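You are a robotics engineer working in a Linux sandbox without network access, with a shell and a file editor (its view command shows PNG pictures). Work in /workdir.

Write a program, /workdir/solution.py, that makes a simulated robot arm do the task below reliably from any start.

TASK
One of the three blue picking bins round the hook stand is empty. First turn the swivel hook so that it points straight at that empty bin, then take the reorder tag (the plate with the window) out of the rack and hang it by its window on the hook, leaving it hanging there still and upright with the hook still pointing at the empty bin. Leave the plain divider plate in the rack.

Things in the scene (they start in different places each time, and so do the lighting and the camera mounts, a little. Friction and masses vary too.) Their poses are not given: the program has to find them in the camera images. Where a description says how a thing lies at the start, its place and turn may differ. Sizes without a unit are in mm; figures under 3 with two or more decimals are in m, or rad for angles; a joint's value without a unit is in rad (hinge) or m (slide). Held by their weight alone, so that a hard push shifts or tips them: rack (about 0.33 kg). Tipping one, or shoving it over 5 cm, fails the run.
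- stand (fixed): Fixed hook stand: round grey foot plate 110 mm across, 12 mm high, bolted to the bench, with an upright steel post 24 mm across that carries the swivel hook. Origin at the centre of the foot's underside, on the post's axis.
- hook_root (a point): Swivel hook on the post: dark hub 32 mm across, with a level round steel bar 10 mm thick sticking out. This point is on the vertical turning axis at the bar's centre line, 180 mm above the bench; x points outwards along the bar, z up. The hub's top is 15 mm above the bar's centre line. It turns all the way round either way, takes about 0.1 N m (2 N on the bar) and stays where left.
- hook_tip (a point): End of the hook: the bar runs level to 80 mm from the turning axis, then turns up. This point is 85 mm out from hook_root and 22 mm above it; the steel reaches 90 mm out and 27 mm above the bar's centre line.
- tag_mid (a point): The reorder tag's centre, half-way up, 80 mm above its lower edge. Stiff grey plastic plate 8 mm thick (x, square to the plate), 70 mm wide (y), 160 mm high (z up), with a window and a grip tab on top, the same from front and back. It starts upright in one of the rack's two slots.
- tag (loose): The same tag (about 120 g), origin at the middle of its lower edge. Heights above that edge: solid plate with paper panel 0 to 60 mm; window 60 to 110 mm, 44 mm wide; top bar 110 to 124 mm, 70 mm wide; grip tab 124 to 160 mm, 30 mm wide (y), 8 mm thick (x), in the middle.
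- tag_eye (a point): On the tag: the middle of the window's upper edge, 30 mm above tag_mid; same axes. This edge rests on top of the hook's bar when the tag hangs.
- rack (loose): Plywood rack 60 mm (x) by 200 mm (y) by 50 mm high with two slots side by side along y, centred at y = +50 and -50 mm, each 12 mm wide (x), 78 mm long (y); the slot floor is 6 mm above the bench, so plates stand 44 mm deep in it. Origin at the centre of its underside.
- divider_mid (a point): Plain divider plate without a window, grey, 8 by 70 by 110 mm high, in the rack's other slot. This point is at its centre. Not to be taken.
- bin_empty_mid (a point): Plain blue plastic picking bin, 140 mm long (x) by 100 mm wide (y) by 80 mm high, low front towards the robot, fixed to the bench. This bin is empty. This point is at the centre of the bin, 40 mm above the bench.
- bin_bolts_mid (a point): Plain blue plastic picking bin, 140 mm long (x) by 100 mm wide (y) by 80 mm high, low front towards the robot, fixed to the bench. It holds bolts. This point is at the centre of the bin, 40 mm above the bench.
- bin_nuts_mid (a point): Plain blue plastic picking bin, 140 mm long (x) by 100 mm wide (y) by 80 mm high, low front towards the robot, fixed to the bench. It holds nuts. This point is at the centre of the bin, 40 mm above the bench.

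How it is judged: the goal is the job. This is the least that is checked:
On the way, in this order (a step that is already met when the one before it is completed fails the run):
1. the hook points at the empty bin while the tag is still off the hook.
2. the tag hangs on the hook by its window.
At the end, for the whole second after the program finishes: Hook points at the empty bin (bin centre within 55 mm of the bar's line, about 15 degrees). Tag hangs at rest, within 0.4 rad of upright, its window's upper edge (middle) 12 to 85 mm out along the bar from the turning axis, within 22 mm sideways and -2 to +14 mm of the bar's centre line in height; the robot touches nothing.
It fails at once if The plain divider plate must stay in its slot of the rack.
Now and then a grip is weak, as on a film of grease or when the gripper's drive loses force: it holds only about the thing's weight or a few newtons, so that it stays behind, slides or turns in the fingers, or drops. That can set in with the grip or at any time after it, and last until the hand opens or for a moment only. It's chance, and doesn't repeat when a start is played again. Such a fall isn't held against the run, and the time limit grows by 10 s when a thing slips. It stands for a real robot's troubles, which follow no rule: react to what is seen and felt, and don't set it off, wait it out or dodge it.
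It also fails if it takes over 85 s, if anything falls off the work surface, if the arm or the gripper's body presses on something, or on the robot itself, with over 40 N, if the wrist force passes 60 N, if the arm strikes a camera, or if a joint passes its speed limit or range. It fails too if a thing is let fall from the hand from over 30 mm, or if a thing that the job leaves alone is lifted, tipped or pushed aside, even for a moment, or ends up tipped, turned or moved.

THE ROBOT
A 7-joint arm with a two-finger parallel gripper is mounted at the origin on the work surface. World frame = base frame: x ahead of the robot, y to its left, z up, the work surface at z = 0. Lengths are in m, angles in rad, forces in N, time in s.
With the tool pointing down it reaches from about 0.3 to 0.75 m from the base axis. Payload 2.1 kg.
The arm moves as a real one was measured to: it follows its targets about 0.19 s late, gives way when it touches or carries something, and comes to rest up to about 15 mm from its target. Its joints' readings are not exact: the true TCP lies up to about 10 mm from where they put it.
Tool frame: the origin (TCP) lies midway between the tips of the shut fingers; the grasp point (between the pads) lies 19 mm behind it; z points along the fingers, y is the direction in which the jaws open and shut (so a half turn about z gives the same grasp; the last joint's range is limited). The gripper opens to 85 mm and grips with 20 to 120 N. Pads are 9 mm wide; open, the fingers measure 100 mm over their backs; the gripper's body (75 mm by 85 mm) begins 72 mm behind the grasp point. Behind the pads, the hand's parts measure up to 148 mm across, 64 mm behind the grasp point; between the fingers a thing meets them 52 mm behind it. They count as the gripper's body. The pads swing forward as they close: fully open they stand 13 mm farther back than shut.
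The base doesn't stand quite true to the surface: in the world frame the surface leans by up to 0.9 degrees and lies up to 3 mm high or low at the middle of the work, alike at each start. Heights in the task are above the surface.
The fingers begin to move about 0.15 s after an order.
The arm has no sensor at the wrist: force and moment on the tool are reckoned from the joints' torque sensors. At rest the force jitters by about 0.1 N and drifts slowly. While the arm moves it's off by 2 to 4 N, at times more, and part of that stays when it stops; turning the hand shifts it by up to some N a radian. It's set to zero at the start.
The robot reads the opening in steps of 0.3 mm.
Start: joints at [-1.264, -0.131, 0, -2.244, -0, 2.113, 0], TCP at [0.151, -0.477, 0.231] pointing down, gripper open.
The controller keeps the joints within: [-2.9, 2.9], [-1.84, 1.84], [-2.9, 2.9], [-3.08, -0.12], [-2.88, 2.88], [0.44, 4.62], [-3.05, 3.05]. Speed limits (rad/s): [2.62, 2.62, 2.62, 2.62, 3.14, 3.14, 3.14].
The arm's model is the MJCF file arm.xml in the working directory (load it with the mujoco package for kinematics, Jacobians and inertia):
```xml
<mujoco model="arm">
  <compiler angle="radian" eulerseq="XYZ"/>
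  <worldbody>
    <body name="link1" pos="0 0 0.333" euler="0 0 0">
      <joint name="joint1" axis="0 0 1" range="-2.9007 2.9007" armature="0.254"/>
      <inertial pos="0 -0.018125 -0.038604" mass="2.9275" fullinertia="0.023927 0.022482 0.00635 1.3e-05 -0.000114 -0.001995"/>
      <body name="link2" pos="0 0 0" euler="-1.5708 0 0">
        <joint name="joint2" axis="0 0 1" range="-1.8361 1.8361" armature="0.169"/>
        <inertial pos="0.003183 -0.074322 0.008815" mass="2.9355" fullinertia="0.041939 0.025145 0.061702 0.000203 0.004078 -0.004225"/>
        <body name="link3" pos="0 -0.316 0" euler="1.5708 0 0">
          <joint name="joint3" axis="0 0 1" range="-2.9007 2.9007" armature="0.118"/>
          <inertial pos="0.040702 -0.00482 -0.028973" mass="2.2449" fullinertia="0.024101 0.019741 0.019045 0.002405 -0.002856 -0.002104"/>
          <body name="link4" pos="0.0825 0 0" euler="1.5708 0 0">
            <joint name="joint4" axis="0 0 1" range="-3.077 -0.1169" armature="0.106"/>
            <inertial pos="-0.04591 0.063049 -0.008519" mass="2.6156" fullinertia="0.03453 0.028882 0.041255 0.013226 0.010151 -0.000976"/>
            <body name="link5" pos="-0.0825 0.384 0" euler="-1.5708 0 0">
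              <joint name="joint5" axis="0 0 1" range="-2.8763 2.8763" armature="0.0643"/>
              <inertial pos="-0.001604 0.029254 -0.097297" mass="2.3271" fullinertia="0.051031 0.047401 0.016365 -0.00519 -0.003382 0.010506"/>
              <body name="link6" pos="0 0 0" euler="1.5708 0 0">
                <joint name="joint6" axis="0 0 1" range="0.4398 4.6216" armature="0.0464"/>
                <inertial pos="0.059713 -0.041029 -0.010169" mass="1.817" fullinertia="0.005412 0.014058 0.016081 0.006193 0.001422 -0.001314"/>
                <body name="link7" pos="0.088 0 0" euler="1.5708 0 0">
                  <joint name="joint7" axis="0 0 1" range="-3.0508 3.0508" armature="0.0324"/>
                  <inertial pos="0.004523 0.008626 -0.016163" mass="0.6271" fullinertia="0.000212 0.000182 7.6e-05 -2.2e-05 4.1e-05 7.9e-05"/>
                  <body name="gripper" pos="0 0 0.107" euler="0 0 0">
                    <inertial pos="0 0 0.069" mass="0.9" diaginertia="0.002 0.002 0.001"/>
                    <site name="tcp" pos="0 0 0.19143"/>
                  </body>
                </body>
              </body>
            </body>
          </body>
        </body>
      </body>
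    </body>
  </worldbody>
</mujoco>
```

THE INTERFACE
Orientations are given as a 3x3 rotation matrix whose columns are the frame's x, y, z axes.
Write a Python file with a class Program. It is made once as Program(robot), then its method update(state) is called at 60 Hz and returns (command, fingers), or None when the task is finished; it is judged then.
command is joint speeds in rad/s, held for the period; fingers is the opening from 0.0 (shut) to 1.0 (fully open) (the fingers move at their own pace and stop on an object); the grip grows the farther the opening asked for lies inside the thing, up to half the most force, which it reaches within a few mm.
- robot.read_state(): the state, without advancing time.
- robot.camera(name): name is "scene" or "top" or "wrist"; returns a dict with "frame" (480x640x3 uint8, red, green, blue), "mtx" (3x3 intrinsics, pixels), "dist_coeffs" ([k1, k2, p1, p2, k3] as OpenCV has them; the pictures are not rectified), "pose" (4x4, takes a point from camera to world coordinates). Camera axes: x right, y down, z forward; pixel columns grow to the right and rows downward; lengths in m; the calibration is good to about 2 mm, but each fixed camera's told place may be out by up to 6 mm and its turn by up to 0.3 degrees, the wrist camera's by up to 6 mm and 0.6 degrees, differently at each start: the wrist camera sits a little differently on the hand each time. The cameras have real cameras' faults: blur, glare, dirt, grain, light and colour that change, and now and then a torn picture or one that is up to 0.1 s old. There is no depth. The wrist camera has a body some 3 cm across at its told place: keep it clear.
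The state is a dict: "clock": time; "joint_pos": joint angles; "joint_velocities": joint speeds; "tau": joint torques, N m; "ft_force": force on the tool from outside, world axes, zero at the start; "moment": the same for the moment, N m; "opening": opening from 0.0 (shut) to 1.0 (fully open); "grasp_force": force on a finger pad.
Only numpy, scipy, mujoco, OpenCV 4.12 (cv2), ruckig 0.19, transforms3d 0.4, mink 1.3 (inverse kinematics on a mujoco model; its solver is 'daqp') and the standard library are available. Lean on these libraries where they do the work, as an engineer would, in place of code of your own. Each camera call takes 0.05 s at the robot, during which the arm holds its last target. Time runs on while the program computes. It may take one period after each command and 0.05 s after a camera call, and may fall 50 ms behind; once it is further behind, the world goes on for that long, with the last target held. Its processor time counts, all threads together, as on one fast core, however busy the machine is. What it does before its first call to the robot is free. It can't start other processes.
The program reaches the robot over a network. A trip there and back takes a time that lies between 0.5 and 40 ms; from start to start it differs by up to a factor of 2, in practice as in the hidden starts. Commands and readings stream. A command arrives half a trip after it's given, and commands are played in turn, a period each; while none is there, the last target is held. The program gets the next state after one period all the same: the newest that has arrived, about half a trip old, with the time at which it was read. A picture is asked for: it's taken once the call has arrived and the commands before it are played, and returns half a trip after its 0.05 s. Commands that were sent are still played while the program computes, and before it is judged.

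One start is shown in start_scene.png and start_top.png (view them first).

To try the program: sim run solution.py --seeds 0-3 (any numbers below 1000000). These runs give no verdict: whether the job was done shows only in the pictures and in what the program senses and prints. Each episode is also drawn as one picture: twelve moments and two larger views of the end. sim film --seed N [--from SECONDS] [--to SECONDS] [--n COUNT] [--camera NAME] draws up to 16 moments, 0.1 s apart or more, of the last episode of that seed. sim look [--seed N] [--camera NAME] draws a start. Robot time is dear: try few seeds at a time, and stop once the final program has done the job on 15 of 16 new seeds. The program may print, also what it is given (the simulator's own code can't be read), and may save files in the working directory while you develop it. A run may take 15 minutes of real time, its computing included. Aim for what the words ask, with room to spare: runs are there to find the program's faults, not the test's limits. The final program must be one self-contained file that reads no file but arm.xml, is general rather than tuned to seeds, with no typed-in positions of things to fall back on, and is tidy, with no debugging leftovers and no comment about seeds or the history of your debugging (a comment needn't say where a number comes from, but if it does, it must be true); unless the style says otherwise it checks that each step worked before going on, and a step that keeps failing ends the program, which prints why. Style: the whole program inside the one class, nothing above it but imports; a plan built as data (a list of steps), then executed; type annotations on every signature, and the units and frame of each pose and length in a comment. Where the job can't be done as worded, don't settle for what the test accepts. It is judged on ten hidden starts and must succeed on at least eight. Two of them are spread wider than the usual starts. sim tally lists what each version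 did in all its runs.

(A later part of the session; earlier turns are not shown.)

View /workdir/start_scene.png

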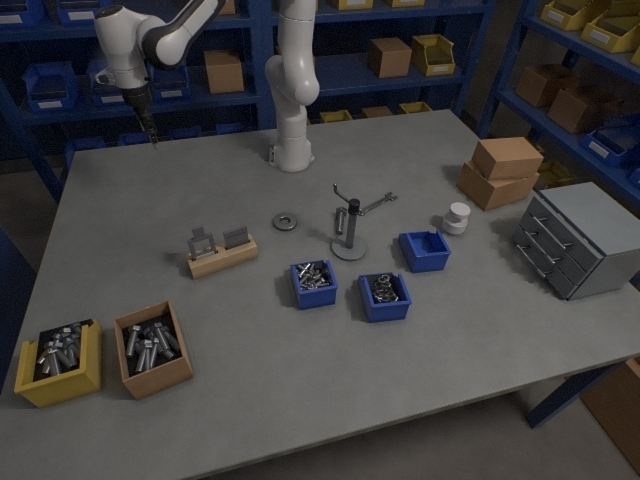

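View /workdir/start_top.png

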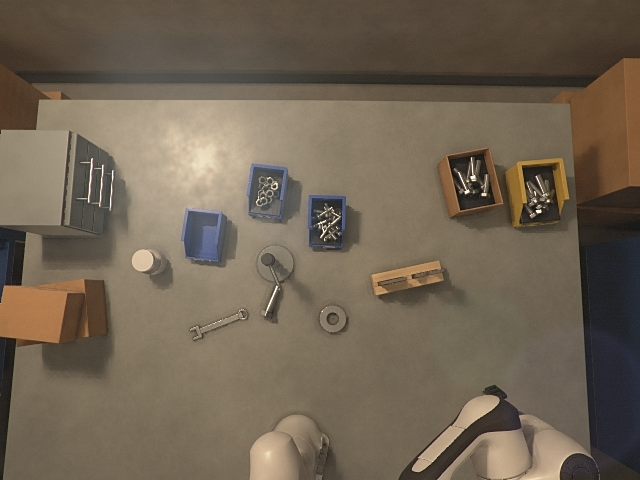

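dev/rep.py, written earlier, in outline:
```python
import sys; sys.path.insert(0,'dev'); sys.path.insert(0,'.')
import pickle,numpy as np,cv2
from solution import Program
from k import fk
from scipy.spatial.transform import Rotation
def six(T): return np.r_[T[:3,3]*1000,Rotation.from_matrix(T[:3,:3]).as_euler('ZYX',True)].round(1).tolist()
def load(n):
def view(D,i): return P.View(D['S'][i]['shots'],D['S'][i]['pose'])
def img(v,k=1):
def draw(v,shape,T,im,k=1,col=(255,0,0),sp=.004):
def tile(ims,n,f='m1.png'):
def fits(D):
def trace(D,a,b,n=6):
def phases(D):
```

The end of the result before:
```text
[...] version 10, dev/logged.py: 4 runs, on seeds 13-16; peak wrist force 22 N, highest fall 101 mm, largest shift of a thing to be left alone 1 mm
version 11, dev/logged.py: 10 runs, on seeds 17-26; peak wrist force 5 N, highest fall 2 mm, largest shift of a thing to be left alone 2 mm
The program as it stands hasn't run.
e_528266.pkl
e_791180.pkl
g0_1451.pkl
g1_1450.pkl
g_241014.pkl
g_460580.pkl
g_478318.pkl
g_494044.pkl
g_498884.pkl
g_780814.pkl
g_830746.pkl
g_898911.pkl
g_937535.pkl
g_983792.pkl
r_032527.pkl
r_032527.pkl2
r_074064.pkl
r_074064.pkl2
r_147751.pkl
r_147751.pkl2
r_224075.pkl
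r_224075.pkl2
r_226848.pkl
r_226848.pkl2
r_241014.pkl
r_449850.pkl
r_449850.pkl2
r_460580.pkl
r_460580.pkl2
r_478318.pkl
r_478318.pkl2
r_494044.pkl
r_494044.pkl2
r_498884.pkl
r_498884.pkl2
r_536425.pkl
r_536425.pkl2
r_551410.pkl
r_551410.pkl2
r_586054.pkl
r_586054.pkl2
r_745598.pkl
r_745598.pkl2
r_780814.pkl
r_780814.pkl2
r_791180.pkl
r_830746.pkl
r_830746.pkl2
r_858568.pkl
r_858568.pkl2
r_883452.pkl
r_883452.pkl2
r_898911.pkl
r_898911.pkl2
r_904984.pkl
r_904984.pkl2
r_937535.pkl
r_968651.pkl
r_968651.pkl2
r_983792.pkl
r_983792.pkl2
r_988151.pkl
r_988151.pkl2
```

```bash
cd /workdir && sed -n 1000,1070p solution.py; OMP_NUM_THREADS=1 timeout 200 python -c "
import sys; sys.path.insert(0,'dev')
from rep import *
D=load('968651'); phases(D); trace(D,22,36,8)
"
```

```text
            walls = np.array([np.add(low, 1e-4), np.subtract(high, 1e-4)])
            crossings = (walls[:, None] - points) / (eye - points + 1e-9)
            seen &= crossings.min(0).max(1).clip(0) > crossings.max(0).min(1)
        return points[seen], directions[seen]

    def scorer(self, views: list[View], shape: Shape, near: np.ndarray,
               spacing: float) -> Callable[[np.ndarray, float], np.ndarray]:
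        """A function that rates poses near a given one: about 1 where the outline lies on edges, 0 by chance."""
        samples = []
        for view in views:
            points, directions = self.outline(shape, (np.linalg.inv(near) @ view.pose)[:3, 3], spacing)
            both = np.vstack([points, points + 0.002 * directions])
            samples.append(np.c_[both, np.ones(len(both))].T.astype(np.float32))

        def score(poses: np.ndarray, blur: float) -> np.ndarray:
            total = np.zeros(len(poses))
            for view, sample in zip(views, samples):
                cameras = (view.mtx @ np.linalg.inv(view.pose)[:3] @ poses).astype(np.float32)
                rays = (cameras.reshape(-1, 4) @ sample).reshape(len(poses), 3, 2, -1)
                u, v = rays[:, 0] / rays[:, 2], rays[:, 1] / rays[:, 2]
                du, dv = u[:, 1] - u[:, 0], v[:, 1] - v[:, 0]
                length = np.sqrt(du * du + dv * dv) + 1e-6
                edge = cv2.remap(view.edges(blur), u[:, 0].copy(), v[:, 0].copy(), cv2.INTER_LINEAR)
                match = (edge[..., 0] * (dv * dv - du * du) - 2 * edge[..., 1] * du * dv) / length
                total += match.sum(1) / length.sum(1)
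            return total / len(views)

        return score

    def fit(self, views: list[View], shape: Shape, guess: np.ndarray, span: Sequence[float], blurs: Sequence[float],
            spacing: float = 0.004, crowd: int = 14) -> tuple[np.ndarray, float]:
        """The best pose and its score, within a span (x, y, z in m; yaw, pitch, roll in rad; the guess's frame).

        Each blur (pixels) is one pass, which searches less widely than the one before.
        """
        axes = np.diag(span)[np.flatnonzero(span)]

        def cost(shifts: np.ndarray) -> np.ndarray:
            return -score(guess @ self.frames(shifts.T @ axes), blur)

        for blur in blurs:
            score = self.scorer(views, shape, guess, spacing)
            best = differential_evolution(
                cost, [(-1, 1)] * len(axes), popsize=crowd, maxiter=22, tol=0, mutation=(0.4, 0.8), recombination=0.9,
                seed=self.rng, polish=False, x0=np.zeros(len(axes)), updating="deferred", vectorized=True)
            guess, axes = guess @ self.frames(best.x @ axes), 0.3 * axes
        return guess, -best.fun

    def find_rectangles(self, paint: np.ndarray, grid: np.ndarray, size: tuple[float, float], count: int,
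                        reach: float) -> list[np.ndarray]:
        """Poses on the bench of the best painted rectangles of a size (m), within a reach (m) of the base."""
        x, y = np.mgrid[-26:27, -26:27] * 0.005
        yaws = np.radians(np.arange(-90, 90, 10))
        responses = []
        for yaw in yaws:
            along, across = x * np.cos(yaw) + y * np.sin(yaw), y * np.cos(yaw) - x * np.sin(yaw)
            outside = np.maximum(abs(along) - size[0] / 2, abs(across) - size[1] / 2)
            rim, surround = (outside > -0.02) & (outside < 0), (outside > 0.008) & (outside < 0.025)
            responses.append(cv2.filter2D(paint, -1, rim / rim.sum() - 1.5 * surround / surround.sum()))
        responses = np.dstack(responses)
        responses[np.hypot(grid[..., 0], grid[..., 1]) > reach] = 0
        found = []
        for _ in range(count):
            row, column, turn = np.unravel_index(responses.argmax(), responses.shape)
            if responses[row, column, turn] < 0.2:
                raise self.Failure("the top camera does not see the three bins and the rack")
            found.append(self.pose(*grid[row, column, :2], yaw=yaws[turn]))
            responses[np.linalg.norm(grid - grid[row, column], axis=2) < 0.1] = 0
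        return found
0.00 survey/pause [0. 0. 0.] [0. 0. 0.]
0.05 find_hook/move/follow [ 0. -0.  0.] [-0.   0.   0.1]
3.21 find_hook/settle [-6.6 -5.2 -3.7] [-1.7  0.9  1.1]
3.62 turn_hook/move/follow [ 0.3  0.7 -1.6] [-2.   0.5  0.1]
4.68 turn_hook/settle [ 9.9 -1.1  4.2] [-2.5  2.2  0.3]
5.07 turn_hook/move/follow [-0.7 -0.1 -0.4] [-1.   2.  -0.1]
6.08 turn_hook/follow [-1.3 -0.7  3.3] [-1.8  0.3  0.2]
8.67 turn_hook/settle [-4.7  1.1 -0.7] [-5.   0.7  0.7]
8.90 turn_hook/move/follow [-3.1  0.6 -0.9] [-4.9  0.4  0.3]
9.33 turn_hook/rise/move/follow [ 7.7  2.1 -1. ] [-3.4 -0.   0.5]
10.03 turn_hook/move/follow [ 2.5  0.8 -8.3] [-0.9  2.3  0.4]
10.63 turn_hook/settle [-8.3 -2.  -4.5] [-0.9  0.1  0. ]
11.05 find_hook/move/follow [ 1.  -0.2 -0.3] [-2.   0.6  0.7]
11.97 find_hook/settle [ 0.8 -7.6 -4.4] [-2.1 -0.   1.5]
12.37 turn_hook/move/follow [-0.4 -1.   0.1] [-1.6 -0.3  0.3]
13.38 turn_hook/settle [9.1 6.1 4.9] [-1.3  1.1 -0.4]
13.82 turn_hook/move/follow [-0.3 -0.2  0.8] [0.1 0.9 0.1]
14.83 turn_hook/follow [-1.1 -0.4  3.8] [-1.8  1.1  1. ]
15.92 turn_hook/settle [-3.9 -1.1 -0.5] [-4.3  1.2  1.8]
16.27 turn_hook/move/follow [-1.9 -0.6 -0.6] [-3.5  1.2  2. ]
16.70 turn_hook/rise/move/follow [ 8.6  1.9 -0.7] [-2.1  0.7  2.3]
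17.40 turn_hook/move/follow [ 3.2  0.9 -7.9] [-1.2  0.8 -0.3]
17.97 turn_hook/settle [-7.6 -1.2 -4.6] [-2.1  0.5 -0.7]
18.38 find_tag/find_tag_in_rack/move/follow [1.3 0.3 0. ] [-2.4 -0.2 -0.4]
20.30 find_tag/find_tag_in_rack/settle [ 0.9 10.5  3.1] [-3.  -3.2 -0.3]
20.73 find_tag/find_tag_in_rack/move/follow [-2.1 -1.5 -0.2] [-2.1 -1.5 -0.4]
21.51 find_tag/find_tag_in_rack/settle [-0.3  0.9  6.6] [-2.9 -0.6 -0.2]
21.89 grip_tag/move/follow [-0.4 -0.  -0.9] [-3.  -0.6  1.7]
23.12 grip_tag/settle [-1.1 -0.9  4.2] [-2.  -0.8  0.3]
23.45 grip_tag/pause [-0.7 -0.4  0.6] [-2.1 -0.7  0.9]
24.00 lift_tag/rise/move/follow [ 0.2 -0.6  0.8] [-2.6 -0.5  2.1]
25.30 carry_tag/follow [ 2.4 -1.2 -8. ] [-2.6 -1.4 -0.5]
26.82 line_up/move/follow [-5.9 -2.3 -3.9] [-0.6  1.4 -1.4]
26.90 line_up/settle [-1.9  0.  -2.8] [-0.7  1.5 -1.3]
27.13 line_up/move/follow [ 0.6  0.5 -0.8] [-2.1  1.2 -1.3]
28.27 line_up/settle [ 4.1 -2.5  6.1] [ 0.9  0.1 -0.2]
29.37 thread/move/follow [ 1.9  0.4 -0.5] [ 0.1 -0.3 -1.3]
30.73 seat_tag/move/follow [ 2.5 -2.3 -0.1] [-0.9  0.  -1.7]
30.85 seat_tag/settle [ 1.2 -1.2  0. ] [-0.6 -0.4 -1.8]
31.00 seat_tag/move/follow [ 0.7 -0.8 -0.1] [-0.2 -0.6 -2. ]
31.38 seat_tag/lower_to_touch/lower_to_touch [ 0.8 -1.   0.1] [-0.2 -0.5 -1.9]
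32.44 seat_tag/settle [-1.4 -0.8  0. ] [-1.2 -0.1  1.1]
32.61 let_go [-0.7 -0.7 -0.8] [-1.2 -0.4  0.1]
33.27 let_go/pause [ 0.6 -0.3  0.6] [-1.3  0.   0.4]
33.67 let_go/move/follow [ 0.7 -0.1  0.7] [-1.4  0.2  0.3]
34.52 check/check/move/follow [ 1.2  0.  -4.3] [-1.2  1.  -0.4]
34.91 check/check/settle [-5.3 -2.   5.2] [-2.1  0.1  0.5]
35.39 check/check/move/follow [-0.1  0.4  0.6] [-1.8 -0.3  0.1]
36.43 check/check/settle [ 7.3 -6.3 -0.5] [-1.8  1.4  0.9]
36.80 check/check/pause [ 1.3  0.8 -0.2] [-1.1  0.7  2. ]
37.57  [ 1.6 -0.  -0.2] [-1.5  0.7  2.1]
22.18 grip_tag/move/follow [ 488. -181.  195.] [-0.3 -0.1 -0.4] [-3.  -0.6  1.4] [-0.25 -0.11 -0.44] 0.40 0.998 0.0
22.32 grip_tag/move/follow [ 488. -181.  189.] [-0.2 -0.4  5.2] [-2.8 -0.6  1.1] [-0.2  -0.16 -0.45] 0.40 0.903 0.0
22.45 grip_tag/move/follow [ 488. -180.  178.] [-0.1 -1.  14.9] [-2.4 -0.8  1.2] [-0.1  -0.15 -0.34] 0.40 0.668 0.0
22.58 grip_tag/move/follow [ 488. -180.  164.] [-1.3 -1.2 19.9] [-2.3 -0.6  1.2] [-0.19 -0.07 -0.33] 0.40 0.433 0.0
22.72 grip_tag/move/follow [ 488. -179.  151.] [-1.6 -1.3 20.5] [-2.6 -0.3  1.8] [-0.36 -0.02 -0.39] 0.40 0.399 0.0
22.85 grip_tag/move/follow [ 488. -178.  139.] [-0.8 -1.3 18.5] [-2.3 -0.2  2.1] [-0.38  0.02 -0.35] 0.40 0.399 0.0
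22.98 grip_tag/move/follow [ 488. -178.  132.] [-0.9 -1.2 11.6] [-2.4 -0.7  0.8] [-0.18 -0.1  -0.34] 0.40 0.399 0.0
23.12 grip_tag/settle [ 488. -178.  132.] [-1.1 -0.9  4.2] [-2.  -0.8  0.3] [-0.12 -0.07 -0.27] 0.40 0.399 0.0
23.25 grip_tag/settle [ 488. -178.  132.] [-0.5 -0.8  1.6] [-2.3 -0.8  0.9] [-0.15 -0.11 -0.34] 0.40 0.399 0.0
23.38 grip_tag/settle [ 488. -178.  132.] [-0.5 -0.5  0.8] [-2.1 -0.7  0.9] [-0.14 -0.09 -0.28] 0.40 0.399 0.0
23.52 grip_tag/pause [ 488. -178.  132.] [-0.7 -0.3  0.6] [-2.  -0.8  1. ] [-0.14 -0.08 -0.26] 0.00 0.399 0.0
23.65 grip_tag/pause [ 488. -178.  132.] [-0.6 -0.4  0.6] [-2.  -0.8  0.8] [-0.12 -0.09 -0.25] 0.00 0.331 0.0
23.78 grip_tag/pause [ 488. -178.  132.] [-0.5 -0.4  0.6] [-2.2 -0.8  1.2] [-0.12 -0.08 -0.29] 0.00 0.095 0.9
23.92 grip_tag/pause [ 488. -178.  132.] [ 0.2 -0.6  0.8] [-2.4 -0.6  1.8] [-0.2  -0.03 -0.36] 0.00 0.072 60.2
24.05 lift_tag/rise/move/follow [ 488. -178.  132.] [ 0.2 -0.6  0.6] [-2.5 -0.6  1.8] [-0.2  -0.05 -0.38] 0.00 0.072 60.2
24.18 lift_tag/rise/move/follow [ 488. -178.  138.] [ 0.2 -0.5 -5.2] [-2.6 -0.6  1.8] [-0.19 -0.05 -0.37] 0.00 0.072 60.2
24.32 lift_tag/rise/move/follow [ 488. -178.  154.] [  0.7  -0.7 -20.3] [-2.8 -0.1 -1.4] [-0.06 -0.15 -0.42] 0.00 0.072 59.8
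24.45 lift_tag/rise/move/follow [ 488. -178.  173.] [  2.3  -1.1 -32.3] [-2.8 -0.1 -4.1] [ 0.23 -0.29 -0.45] 0.00 0.072 59.9
24.58 lift_tag/rise/move/follow [ 488. -178.  193.] [  2.4  -1.2 -33.8] [-3.1 -1.  -2.8] [ 0.22 -0.14 -0.42] 0.00 0.072 59.8
24.72 lift_tag/rise/move/follow [ 488. -178.  213.] [  2.2  -1.1 -30.7] [-1.9 -0.7 -2.3] [ 0.24 -0.24 -0.26] 0.00 0.072 59.9
24.85 lift_tag/rise/move/follow [ 488. -178.  233.] [  2.1  -1.1 -28.9] [-1.4 -0.9 -2.1] [ 0.26 -0.21 -0.15] 0.00 0.072 59.8
24.98 lift_tag/rise/move/follow [ 488. -178.  253.] [  1.4  -0.8 -30.1] [-2.6 -0.7 -1.8] [ 0.17 -0.25 -0.34] 0.00 0.072 59.9
25.12 lift_tag/rise/move/follow [ 488. -178.  266.] [  1.9  -1.  -25.3] [-1.  -0.3 -1.2] [ 0.04 -0.07 -0.16] 0.00 0.072 59.9
25.25 lift_tag/rise/move/follow [ 488. -178.  270.] [  2.5  -1.3 -12.3] [-2.3 -1.3 -0.8] [ 0.15 -0.24 -0.28] 0.00 0.072 59.9
25.38 carry_tag/follow [ 488. -177.  270.] [ 1.7 -1.8 -3.7] [-2.8 -1.4 -1.3] [ 0.22 -0.28 -0.32] 0.00 0.072 59.9
25.52 carry_tag/follow [ 489. -169.  270.] [-0.1 -9.4 -1.9] [-2.7 -2.  -1.3] [ 0.19 -0.25 -0.24] 0.00 0.072 59.9
25.65 carry_tag/follow [ 492. -150.  270.] [ -1.5 -23.   -1.7] [-2.5 -3.1 -0.6] [-0.02 -0.13 -0.19] 0.00 0.072 59.9
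25.78 carry_tag/follow [ 498. -121.  269.] [ -2.8 -37.5  -1.2] [-2.9 -3.4 -2.2] [ 0.3  -0.34 -0.18] 0.00 0.072 59.9
25.92 carry_tag/follow [508. -86. 268.] [ -6.5 -48.1  -1. ] [-2.2 -2.1 -1. ] [ 0.02 -0.11 -0.11] 0.00 0.072 59.9
26.05 carry_tag/follow [521. -51. 268.] [-12.2 -49.6  -0.6] [-1.7 -1.8 -1.2] [ 0.13 -0.14  0.02] 0.00 0.085 19.5
26.18 carry_tag/follow [537. -17. 267.] [-21.9 -47.4  -0.2] [-2.8 -0.3 -0.8] [-0.01 -0.12 -0.18] 0.00 0.065 64.3
26.32 carry_tag/follow [556.  14. 267.] [-30.  -43.9   1.1] [-3.8 -1.7 -1.1] [ 0.2  -0.14  0.09] 0.00 0.065 64.4
26.45 carry_tag/follow [574.  35. 266.] [-28.9 -33.7   1.9] [-3.2 -1.  -0.8] [ 0.25 -0.26  0.13] 0.00 0.065 64.5
26.58 carry_tag/follow [587.  46. 266.] [-22.7 -20.2  -0.9] [-2.   1.1 -0.3] [ 0.03 -0.12 -0.12] 0.00 0.065 64.5
26.72 carry_tag/follow [592.  49. 266.] [-13.6  -8.6  -4. ] [-2.8  1.2 -2. ] [ 0.04 -0.4  -0.12] 0.00 0.065 64.5
26.85 line_up/move/follow [592.  50. 266.] [-4.  -1.1 -3.5] [-0.3  1.7 -1.3] [-0.04 -0.14 -0.19] 0.00 0.065 64.5
26.98 line_up/settle [592.  50. 266.] [-0.   0.4 -1.5] [-1.4  1.1 -1.3] [-0.14 -0.21 -0.23] 0.00 0.065 64.5
27.12 line_up/settle [592.  50. 266.] [ 0.6  0.5 -0.8] [-1.8  1.  -1.4] [-0.09 -0.22 -0.22] 0.00 0.065 64.5
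27.80 line_up/move/follow [592.  51. 264.] [ 1.2 -0.9  0.3] [-1.7  0.9 -1.1] [-0.11 -0.14 -0.15] 0.00 0.065 64.5
27.93 line_up/move/follow [587.  58. 254.] [ 5.7 -7.3 10.5] [-1.2  0.  -1.1] [-0.11 -0.21 -0.1 ] 0.00 0.065 64.5
28.07 line_up/move/follow [582.  66. 242.] [  7.8 -10.8  18.1] [-1.4 -0.2  0.1] [-0.07 -0.03 -0.05] 0.00 0.065 64.5
28.20 line_up/move/follow [580.  69. 238.] [ 5.8 -5.5 11.3] [-0.3  0.2 -0.9] [0.05 0.11 0.02] 0.00 0.065 64.5
28.33 line_up/settle [580.  69. 238.] [ 2.7 -0.9  2.5] [ 0.5  0.4 -1. ] [ 0.02  0.26 -0.01] 0.00 0.065 64.5
28.47 line_up/settle [580.  69. 238.] [ 1.8  0.  -1. ] [-0.3 -0.1 -0.7] [-0.01  0.14 -0.01] 0.00 0.065 64.5
28.60 line_up/settle [580.  69. 238.] [ 1.8  0.5 -1.5] [ 0.  -0.3 -0.7] [0.04 0.12 0.06] 0.00 0.065 64.5
28.73 line_up/settle [580.  69. 238.] [ 1.9  0.6 -0.9] [-0.2 -0.3 -0.8] [0.05 0.06 0.11] 0.00 0.065 64.5
28.87 line_up/settle [580.  69. 238.] [ 2.   0.6 -0.5] [-0.  -0.5 -1.2] [0.05 0.01 0.09] 0.00 0.065 64.5
29.00 line_up/settle [580.  69. 238.] [ 2.   0.6 -0.4] [-0.  -0.5 -1.3] [ 0.04 -0.    0.08] 0.00 0.065 64.5
29.13 line_up/settle [580.  69. 238.] [ 2.   0.6 -0.5] [-0.  -0.6 -1.4] [ 0.06 -0.01  0.1 ] 0.00 0.065 64.5
29.27 line_up/settle [580.  69. 238.] [ 1.9  0.5 -0.5] [-0.1 -0.4 -1.3] [ 0.04 -0.02  0.09] 0.00 0.065 64.5
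29.40 thread/move/follow [580.  69. 238.] [ 1.8  0.3 -0.6] [ 0.1 -0.5 -1.4] [0.05 0.01 0.1 ] 0.00 0.065 64.5
29.53 thread/move/follow [579.  71. 238.] [ 2.7 -1.2 -0.5] [ 0.4 -0.5 -1.3] [0.04 0.03 0.09] 0.00 0.065 64.5
29.67 thread/move/follow [576.  75. 238.] [ 5.  -5.1 -0.5] [ 0.8 -0.8 -1.7] [0.02 0.   0.1 ] 0.00 0.065 64.5
29.80 thread/move/follow [571.  82. 238.] [ 7.1 -8.  -0.6] [ 1.  -1.  -1.8] [0.08 0.   0.18] 0.00 0.065 64.5
29.93 thread/move/follow [567.  89. 238.] [ 8.1 -8.7 -0.6] [-0.1 -0.2 -1.2] [ 0.02 -0.02  0.02] 0.00 0.065 64.5
30.07 thread/move/follow [562.  96. 238.] [ 8.2 -9.1 -0.3] [ 0.1  0.1 -1.3] [-0.02 -0.01 -0.04] 0.00 0.065 64.5
30.20 thread/move/follow [558. 102. 238.] [ 7.8 -9.3 -0.2] [-0.8  0.5 -1.1] [-0.06 -0.05 -0.09] 0.00 0.065 64.5
30.33 thread/move/follow [554. 109. 238.] [ 7.6 -9.2 -0.2] [-0.3  0.7 -1.8] [-0.05 -0.09 -0.1 ] 0.00 0.065 64.5
30.47 thread/move/follow [550. 115. 238.] [ 7.2 -8.8 -0.3] [-1.3  0.2 -0.9] [-0.01 -0.05 -0.03] 0.00 0.065 64.5
30.60 thread/move/follow [548. 118. 238.] [ 5.1 -5.9 -0.3] [-0.9 -0.2 -1.3] [ 0.05 -0.05  0.04] 0.00 0.065 64.5
30.73 seat_tag/move/follow [548. 118. 238.] [ 2.5 -2.3 -0.1] [-0.9  0.  -1.7] [ 0.07 -0.13  0.08] 0.00 0.065 64.5
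30.87 seat_tag/settle [548. 118. 238.] [ 1.1 -1.2  0. ] [-0.8 -0.4 -1.8] [ 0.07 -0.16  0.09] 0.00 0.065 64.5
31.00 seat_tag/move/follow [548. 118. 238.] [ 0.7 -0.8 -0.1] [-0.2 -0.6 -2. ] [ 0.08 -0.11  0.12] 0.00 0.065 64.5
31.38 seat_tag/lower_to_touch/lower_to_touch [547. 118. 237.] [ 0.8 -1.   0.1] [-0.2 -0.5 -1.9] [ 0.06 -0.11  0.09] 0.00 0.065 64.5
31.51 seat_tag/lower_to_touch/lower_to_touch [547. 118. 235.] [ 0.7 -0.9  2.6] [-0.1 -0.6 -1.7] [ 0.06 -0.17  0.09] 0.00 0.065 64.5
31.64 seat_tag/lower_to_touch/lower_to_touch [547. 118. 232.] [-0.4 -1.   2.9] [-1.  -0.8 -1.6] [ 0.09 -0.15  0.13] 0.00 0.065 64.5
31.77 seat_tag/lower_to_touch/lower_to_touch [547. 118. 229.] [-1.3 -1.   3.1] [-0.9 -1.  -0.9] [ 0.1  -0.01  0.17] 0.00 0.065 64.5
31.91 seat_tag/lower_to_touch/lower_to_touch [547. 118. 227.] [-1.2 -1.   4.3] [-1.1 -0.7 -0.2] [0.09 0.06 0.14] 0.00 0.065 64.5
32.04 seat_tag/lower_to_touch/lower_to_touch [547. 118. 224.] [-1.6 -1.1  5. ] [-1.3 -1.1 -0.5] [0.12 0.02 0.19] 0.00 0.065 64.5
32.17 seat_tag/lower_to_touch/lower_to_touch [547. 118. 221.] [-2.  -1.2  5. ] [-1.4 -0.7 -0.1] [0.07 0.11 0.12] 0.00 0.065 64.5
32.31 seat_tag/lower_to_touch/lower_to_touch [547. 118. 219.] [-1.8 -1.   4.7] [-0.9 -1.2  0.5] [0.1  0.24 0.19] 0.00 0.065 64.5
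32.44 seat_tag/settle [547. 118. 220.] [-1.4 -0.8  0. ] [-1.2 -0.1  1.1] [0.02 0.32 0.05] 0.00 0.065 64.5
32.58 seat_tag/settle [547. 118. 220.] [-0.9 -0.7 -1.1] [-1.4 -0.5  0.3] [0.04 0.15 0.09] 0.00 0.065 64.5
32.71 let_go [547. 118. 220.] [-0.5 -0.6 -0.7] [-1.4 -0.4 -0.1] [0.06 0.13 0.1 ] 0.07 0.065 64.5
32.84 let_go [547. 118. 220.] [-0.5 -0.6 -0.7] [-1.1 -0.5  0.1] [0.07 0.11 0.09] 0.09 0.072 46.7
32.98 let_go [547. 118. 220.] [-0.6 -0.5 -0.7] [-1.1 -0.5  0.2] [0.06 0.15 0.08] 0.10 0.085 22.3
33.11 let_go [547. 118. 220.] [-0.5 -0.5 -0.6] [-1.2 -0.6  0.8] [0.07 0.12 0.13] 0.11 0.095 0.0
33.24 let_go [547. 118. 220.] [ 0.4 -0.3  0.4] [-1.2 -0.1  0.4] [ 0.01 -0.02  0.02] 0.12 0.106 0.0
33.38 let_go/pause [547. 118. 220.] [ 0.7 -0.2  0.7] [-1.3  0.1  0.3] [-0.01 -0.03 -0.03] 0.31 0.119 0.0
33.51 let_go/pause [547. 118. 220.] [ 0.7 -0.2  0.7] [-1.4  0.4  0.5] [-0.02 -0.02 -0.05] 0.31 0.252 0.0
33.64 let_go/pause [547. 118. 220.] [ 0.7 -0.1  0.7] [-1.5  0.1  0.4] [-0.03 -0.02 -0.04] 0.31 0.313 0.0
33.77 let_go/move/follow [547. 118. 222.] [ 0.7 -0.2 -0.5] [-1.5  0.4  0.3] [-0.02 -0.05 -0.04] 0.31 0.313 0.0
33.91 let_go/move/follow [547. 118. 231.] [ 0.9 -0.1 -9.9] [-1.5  0.3 -0.1] [-0.02 -0.01 -0.04] 0.31 0.313 0.0
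34.04 let_go/move/follow [547. 118. 250.] [  2.4   0.3 -23.2] [-1.9  1.5 -1.2] [-0.15 -0.19 -0.29] 0.31 0.313 0.0
34.17 let_go/move/follow [547. 118. 270.] [  2.3   0.3 -28.7] [-0.8  1.5 -0.2] [-0.15  0.01 -0.26] 0.31 0.313 0.0
34.31 let_go/move/follow [547. 118. 285.] [  2.1   0.2 -24. ] [-2.2  0.  -0.5] [-0.03 -0.29 -0.02] 0.31 0.313 0.0
34.44 let_go/move/follow [547. 118. 290.] [  1.4   0.1 -11. ] [-0.9  0.4 -0.9] [-0.05 -0.32 -0.1 ] 0.31 0.313 0.0
34.58 check/check/move/follow [548. 119. 290.] [ 0.9 -0.2 -1.8] [-1.1  0.8 -0.2] [-0.1  -0.2  -0.17] 1.00 0.313 0.0
34.71 check/check/move/follow [552. 122. 286.] [-3.9 -3.1  3.9] [-0.8  0.8 -0.5] [-0.12 -0.13 -0.2 ] 1.00 0.358 0.0
34.84 check/check/move/follow [556. 124. 283.] [-6.4 -3.6  6.6] [-1.   0.2  0.2] [-0.04 -0.04 -0.07] 1.00 0.589 0.0
34.98 check/check/settle [556. 124. 283.] [-4.3 -1.   3.5] [-2.1  0.   0.7] [ 0.04 -0.07  0.04] 1.00 0.825 0.0
35.11 check/check/settle [556. 124. 283.] [-2.5 -0.5  0.9] [-2.2 -0.4  0.7] [ 0.03 -0.04  0.06] 1.00 0.998 0.0
35.24 check/check/settle [556. 124. 283.] [-0.6  0.   0.1] [-2.1 -0.5  0.1] [ 0.08 -0.15  0.09] 1.00 0.998 0.0
35.38 check/check/settle [556. 124. 283.] [-0.1  0.4  0.5] [-2.  -0.4  0.2] [ 0.04 -0.1   0.08] 1.00 0.998 0.0
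35.75 check/check/move/follow [555. 127. 283.] [ 1.2 -2.1  0.4] [-2.  -0.3  0.3] [ 0.04 -0.11  0.06] 1.00 0.998 0.0
35.88 check/check/move/follow [547. 141. 285.] [  8.4 -15.5  -1.3] [-1.1 -1.3  0. ] [-0.02 -0.05  0.07] 1.00 0.998 0.0
```

```bash
cd /workdir && OMP_NUM_THREADS=1 timeout 300 python -c "
import sys; sys.path.insert(0,'dev')
from rep import *
for n in '586054 858568 147751 032527 968651 226848 988151 551410 449850'.split():
    D=load(n)
    L=[l for l in D['L'] if l['w'].startswith('seat_tag/lower')]
    i0=D['L'].index(L[0]) if False else [i for i,l in enumerate(D['L']) if l['w'].startswith('seat_tag/lower')][0]
    seg=D['L'][i0:i0+len(L)+14]
    f0=np.median([l['st']['ft_force'][2] for l in D['L'][i0-5:i0]])
    print(n,len(L),' '.join('%.1f'%(l['st']['ft_force'][2]-f0) for l in seg[::5]))
"
```

```bash
cd /workdir && OMP_NUM_THREADS=1 timeout 300 python -c "
import sys; sys.path.insert(0,'dev')
from rep import *
for n in '983792 830746 478318 494044 745598 224075 904984 536425 883452 586054 858568 147751 032527 968651 226848 074064 988151 551410 449850'.split():
    D=load(n)
    F=[f for f in D['F'] if f['by'] in('find_tag_in_rack','<listcomp>') and f['shape']=='racked_tag']
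    print(n,[ (D['S'][f['ids'][0]]['cam'][0] if f['ids'][0]>=0 else '?',round(f['score'],2)) for f in F])
"
```

```text
586054 105 0.1 -0.3 -0.5 0.3 0.3 0.6 0.7 0.9 0.6 0.8 0.9 1.2 0.9 0.6 0.3 0.3 -0.1 -0.1 -0.2 -0.4 -0.4 3.1 -0.9 -1.2
858568 94 0.1 -0.1 0.6 0.9 1.2 0.8 0.9 1.1 1.5 1.6 1.6 1.3 1.7 1.6 1.9 1.6 1.8 2.0 2.4 2.7 1.6 2.0
147751 110 -0.0 0.1 0.4 1.0 0.8 1.0 1.3 1.3 0.9 1.2 1.1 1.0 1.4 0.9 1.0 0.8 1.4 1.6 1.2 1.6 1.6 0.8 4.6 -0.1 0.9
032527 112 -0.0 -0.5 -0.0 -0.2 0.4 0.5 0.2 0.3 0.5 0.5 0.2 0.1 0.2 0.3 0.4 0.7 0.9 1.5 1.5 1.2 0.9 0.9 5.8 4.1 1.2 0.4
968651 64 -0.1 -0.1 0.1 0.2 0.3 0.9 1.5 1.5 1.2 1.7 1.9 1.9 2.3 2.7 1.2 1.9
226848 112 -0.1 0.0 0.4 0.6 0.3 0.4 0.9 1.0 1.0 0.7 0.9 0.8 0.7 1.0 1.3 1.3 1.2 1.6 1.5 1.2 1.3 1.2 7.1 4.0 1.4 0.7
988151 105 -0.0 0.3 0.5 0.7 0.5 0.7 0.7 0.8 0.7 0.5 0.7 0.8 0.5 1.1 1.1 1.4 1.7 2.1 2.0 2.1 2.0 6.3 1.2 1.8
551410 105 -0.0 -0.0 0.4 0.2 0.1 0.5 1.0 1.2 1.0 1.4 1.3 1.0 0.6 0.8 0.7 0.9 1.1 0.6 0.7 0.7 0.6 5.1 0.1 0.6
449850 112 0.1 0.2 0.7 0.8 0.7 0.5 0.8 0.7 1.0 1.0 0.8 1.0 0.6 1.4 1.8 1.9 1.8 1.4 1.5 1.2 1.1 1.3 2.7 4.6 1.6 0.8
```

```text
983792 [('w', np.float64(0.93))]
830746 [('s', np.float64(0.47)), ('s', np.float64(0.92)), ('w', np.float64(0.89))]
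478318 [('s', np.float64(0.83)), ('s', np.float64(0.48)), ('w', np.float64(0.93))]
494044 [('w', np.float64(1.02))]
745598 [('w', np.float64(1.06))]
224075 [('s', np.float64(0.44)), ('s', np.float64(0.87)), ('w', np.float64(0.91))]
904984 [('s', np.float64(0.57)), ('s', np.float64(0.31)), ('w', np.float64(0.97))]
536425 [('s', np.float64(0.36)), ('s', np.float64(0.8)), ('w', np.float64(0.83))]
883452 [('s', np.float64(0.4)), ('s', np.float64(0.97)), ('w', np.float64(0.99))]
586054 [('s', np.float64(0.93)), ('s', np.float64(0.49)), ('w', np.float64(0.94))]
858568 [('s', np.float64(0.43)), ('s', np.float64(0.87)), ('w', np.float64(0.89))]
147751 [('s', np.float64(0.88)), ('s', np.float64(0.45)), ('w', np.float64(0.81))]
032527 [('s', np.float64(0.5)), ('s', np.float64(0.91)), ('w', np.float64(0.92))]
968651 [('s', np.float64(0.52)), ('s', np.float64(0.37)), ('w', np.float64(0.96))]
226848 [('s', np.float64(0.45)), ('s', np.float64(0.8)), ('w', np.float64(0.72))]
074064 [('s', np.float64(0.32)), ('s', np.float64(0.71)), ('w', np.float64(0.75))]
988151 [('s', np.float64(0.86)), ('s', np.float64(0.35)), ('w', np.float64(1.03))]
551410 [('s', np.float64(0.41)), ('s', np.float64(0.31)), ('s', np.float64(0.41)), ('s', np.float64(0.32)), ('s', np.float64(0.41)), ('s', np.float64(0.32)), ('s', np.float64(0.41)), ('s', np.float64(0.31)), ('w', np.float64(0.76))]
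449850 [('s', np.float64(0.42)), ('s', np.float64(0.88)), ('w', np.float64(0.88))]
```

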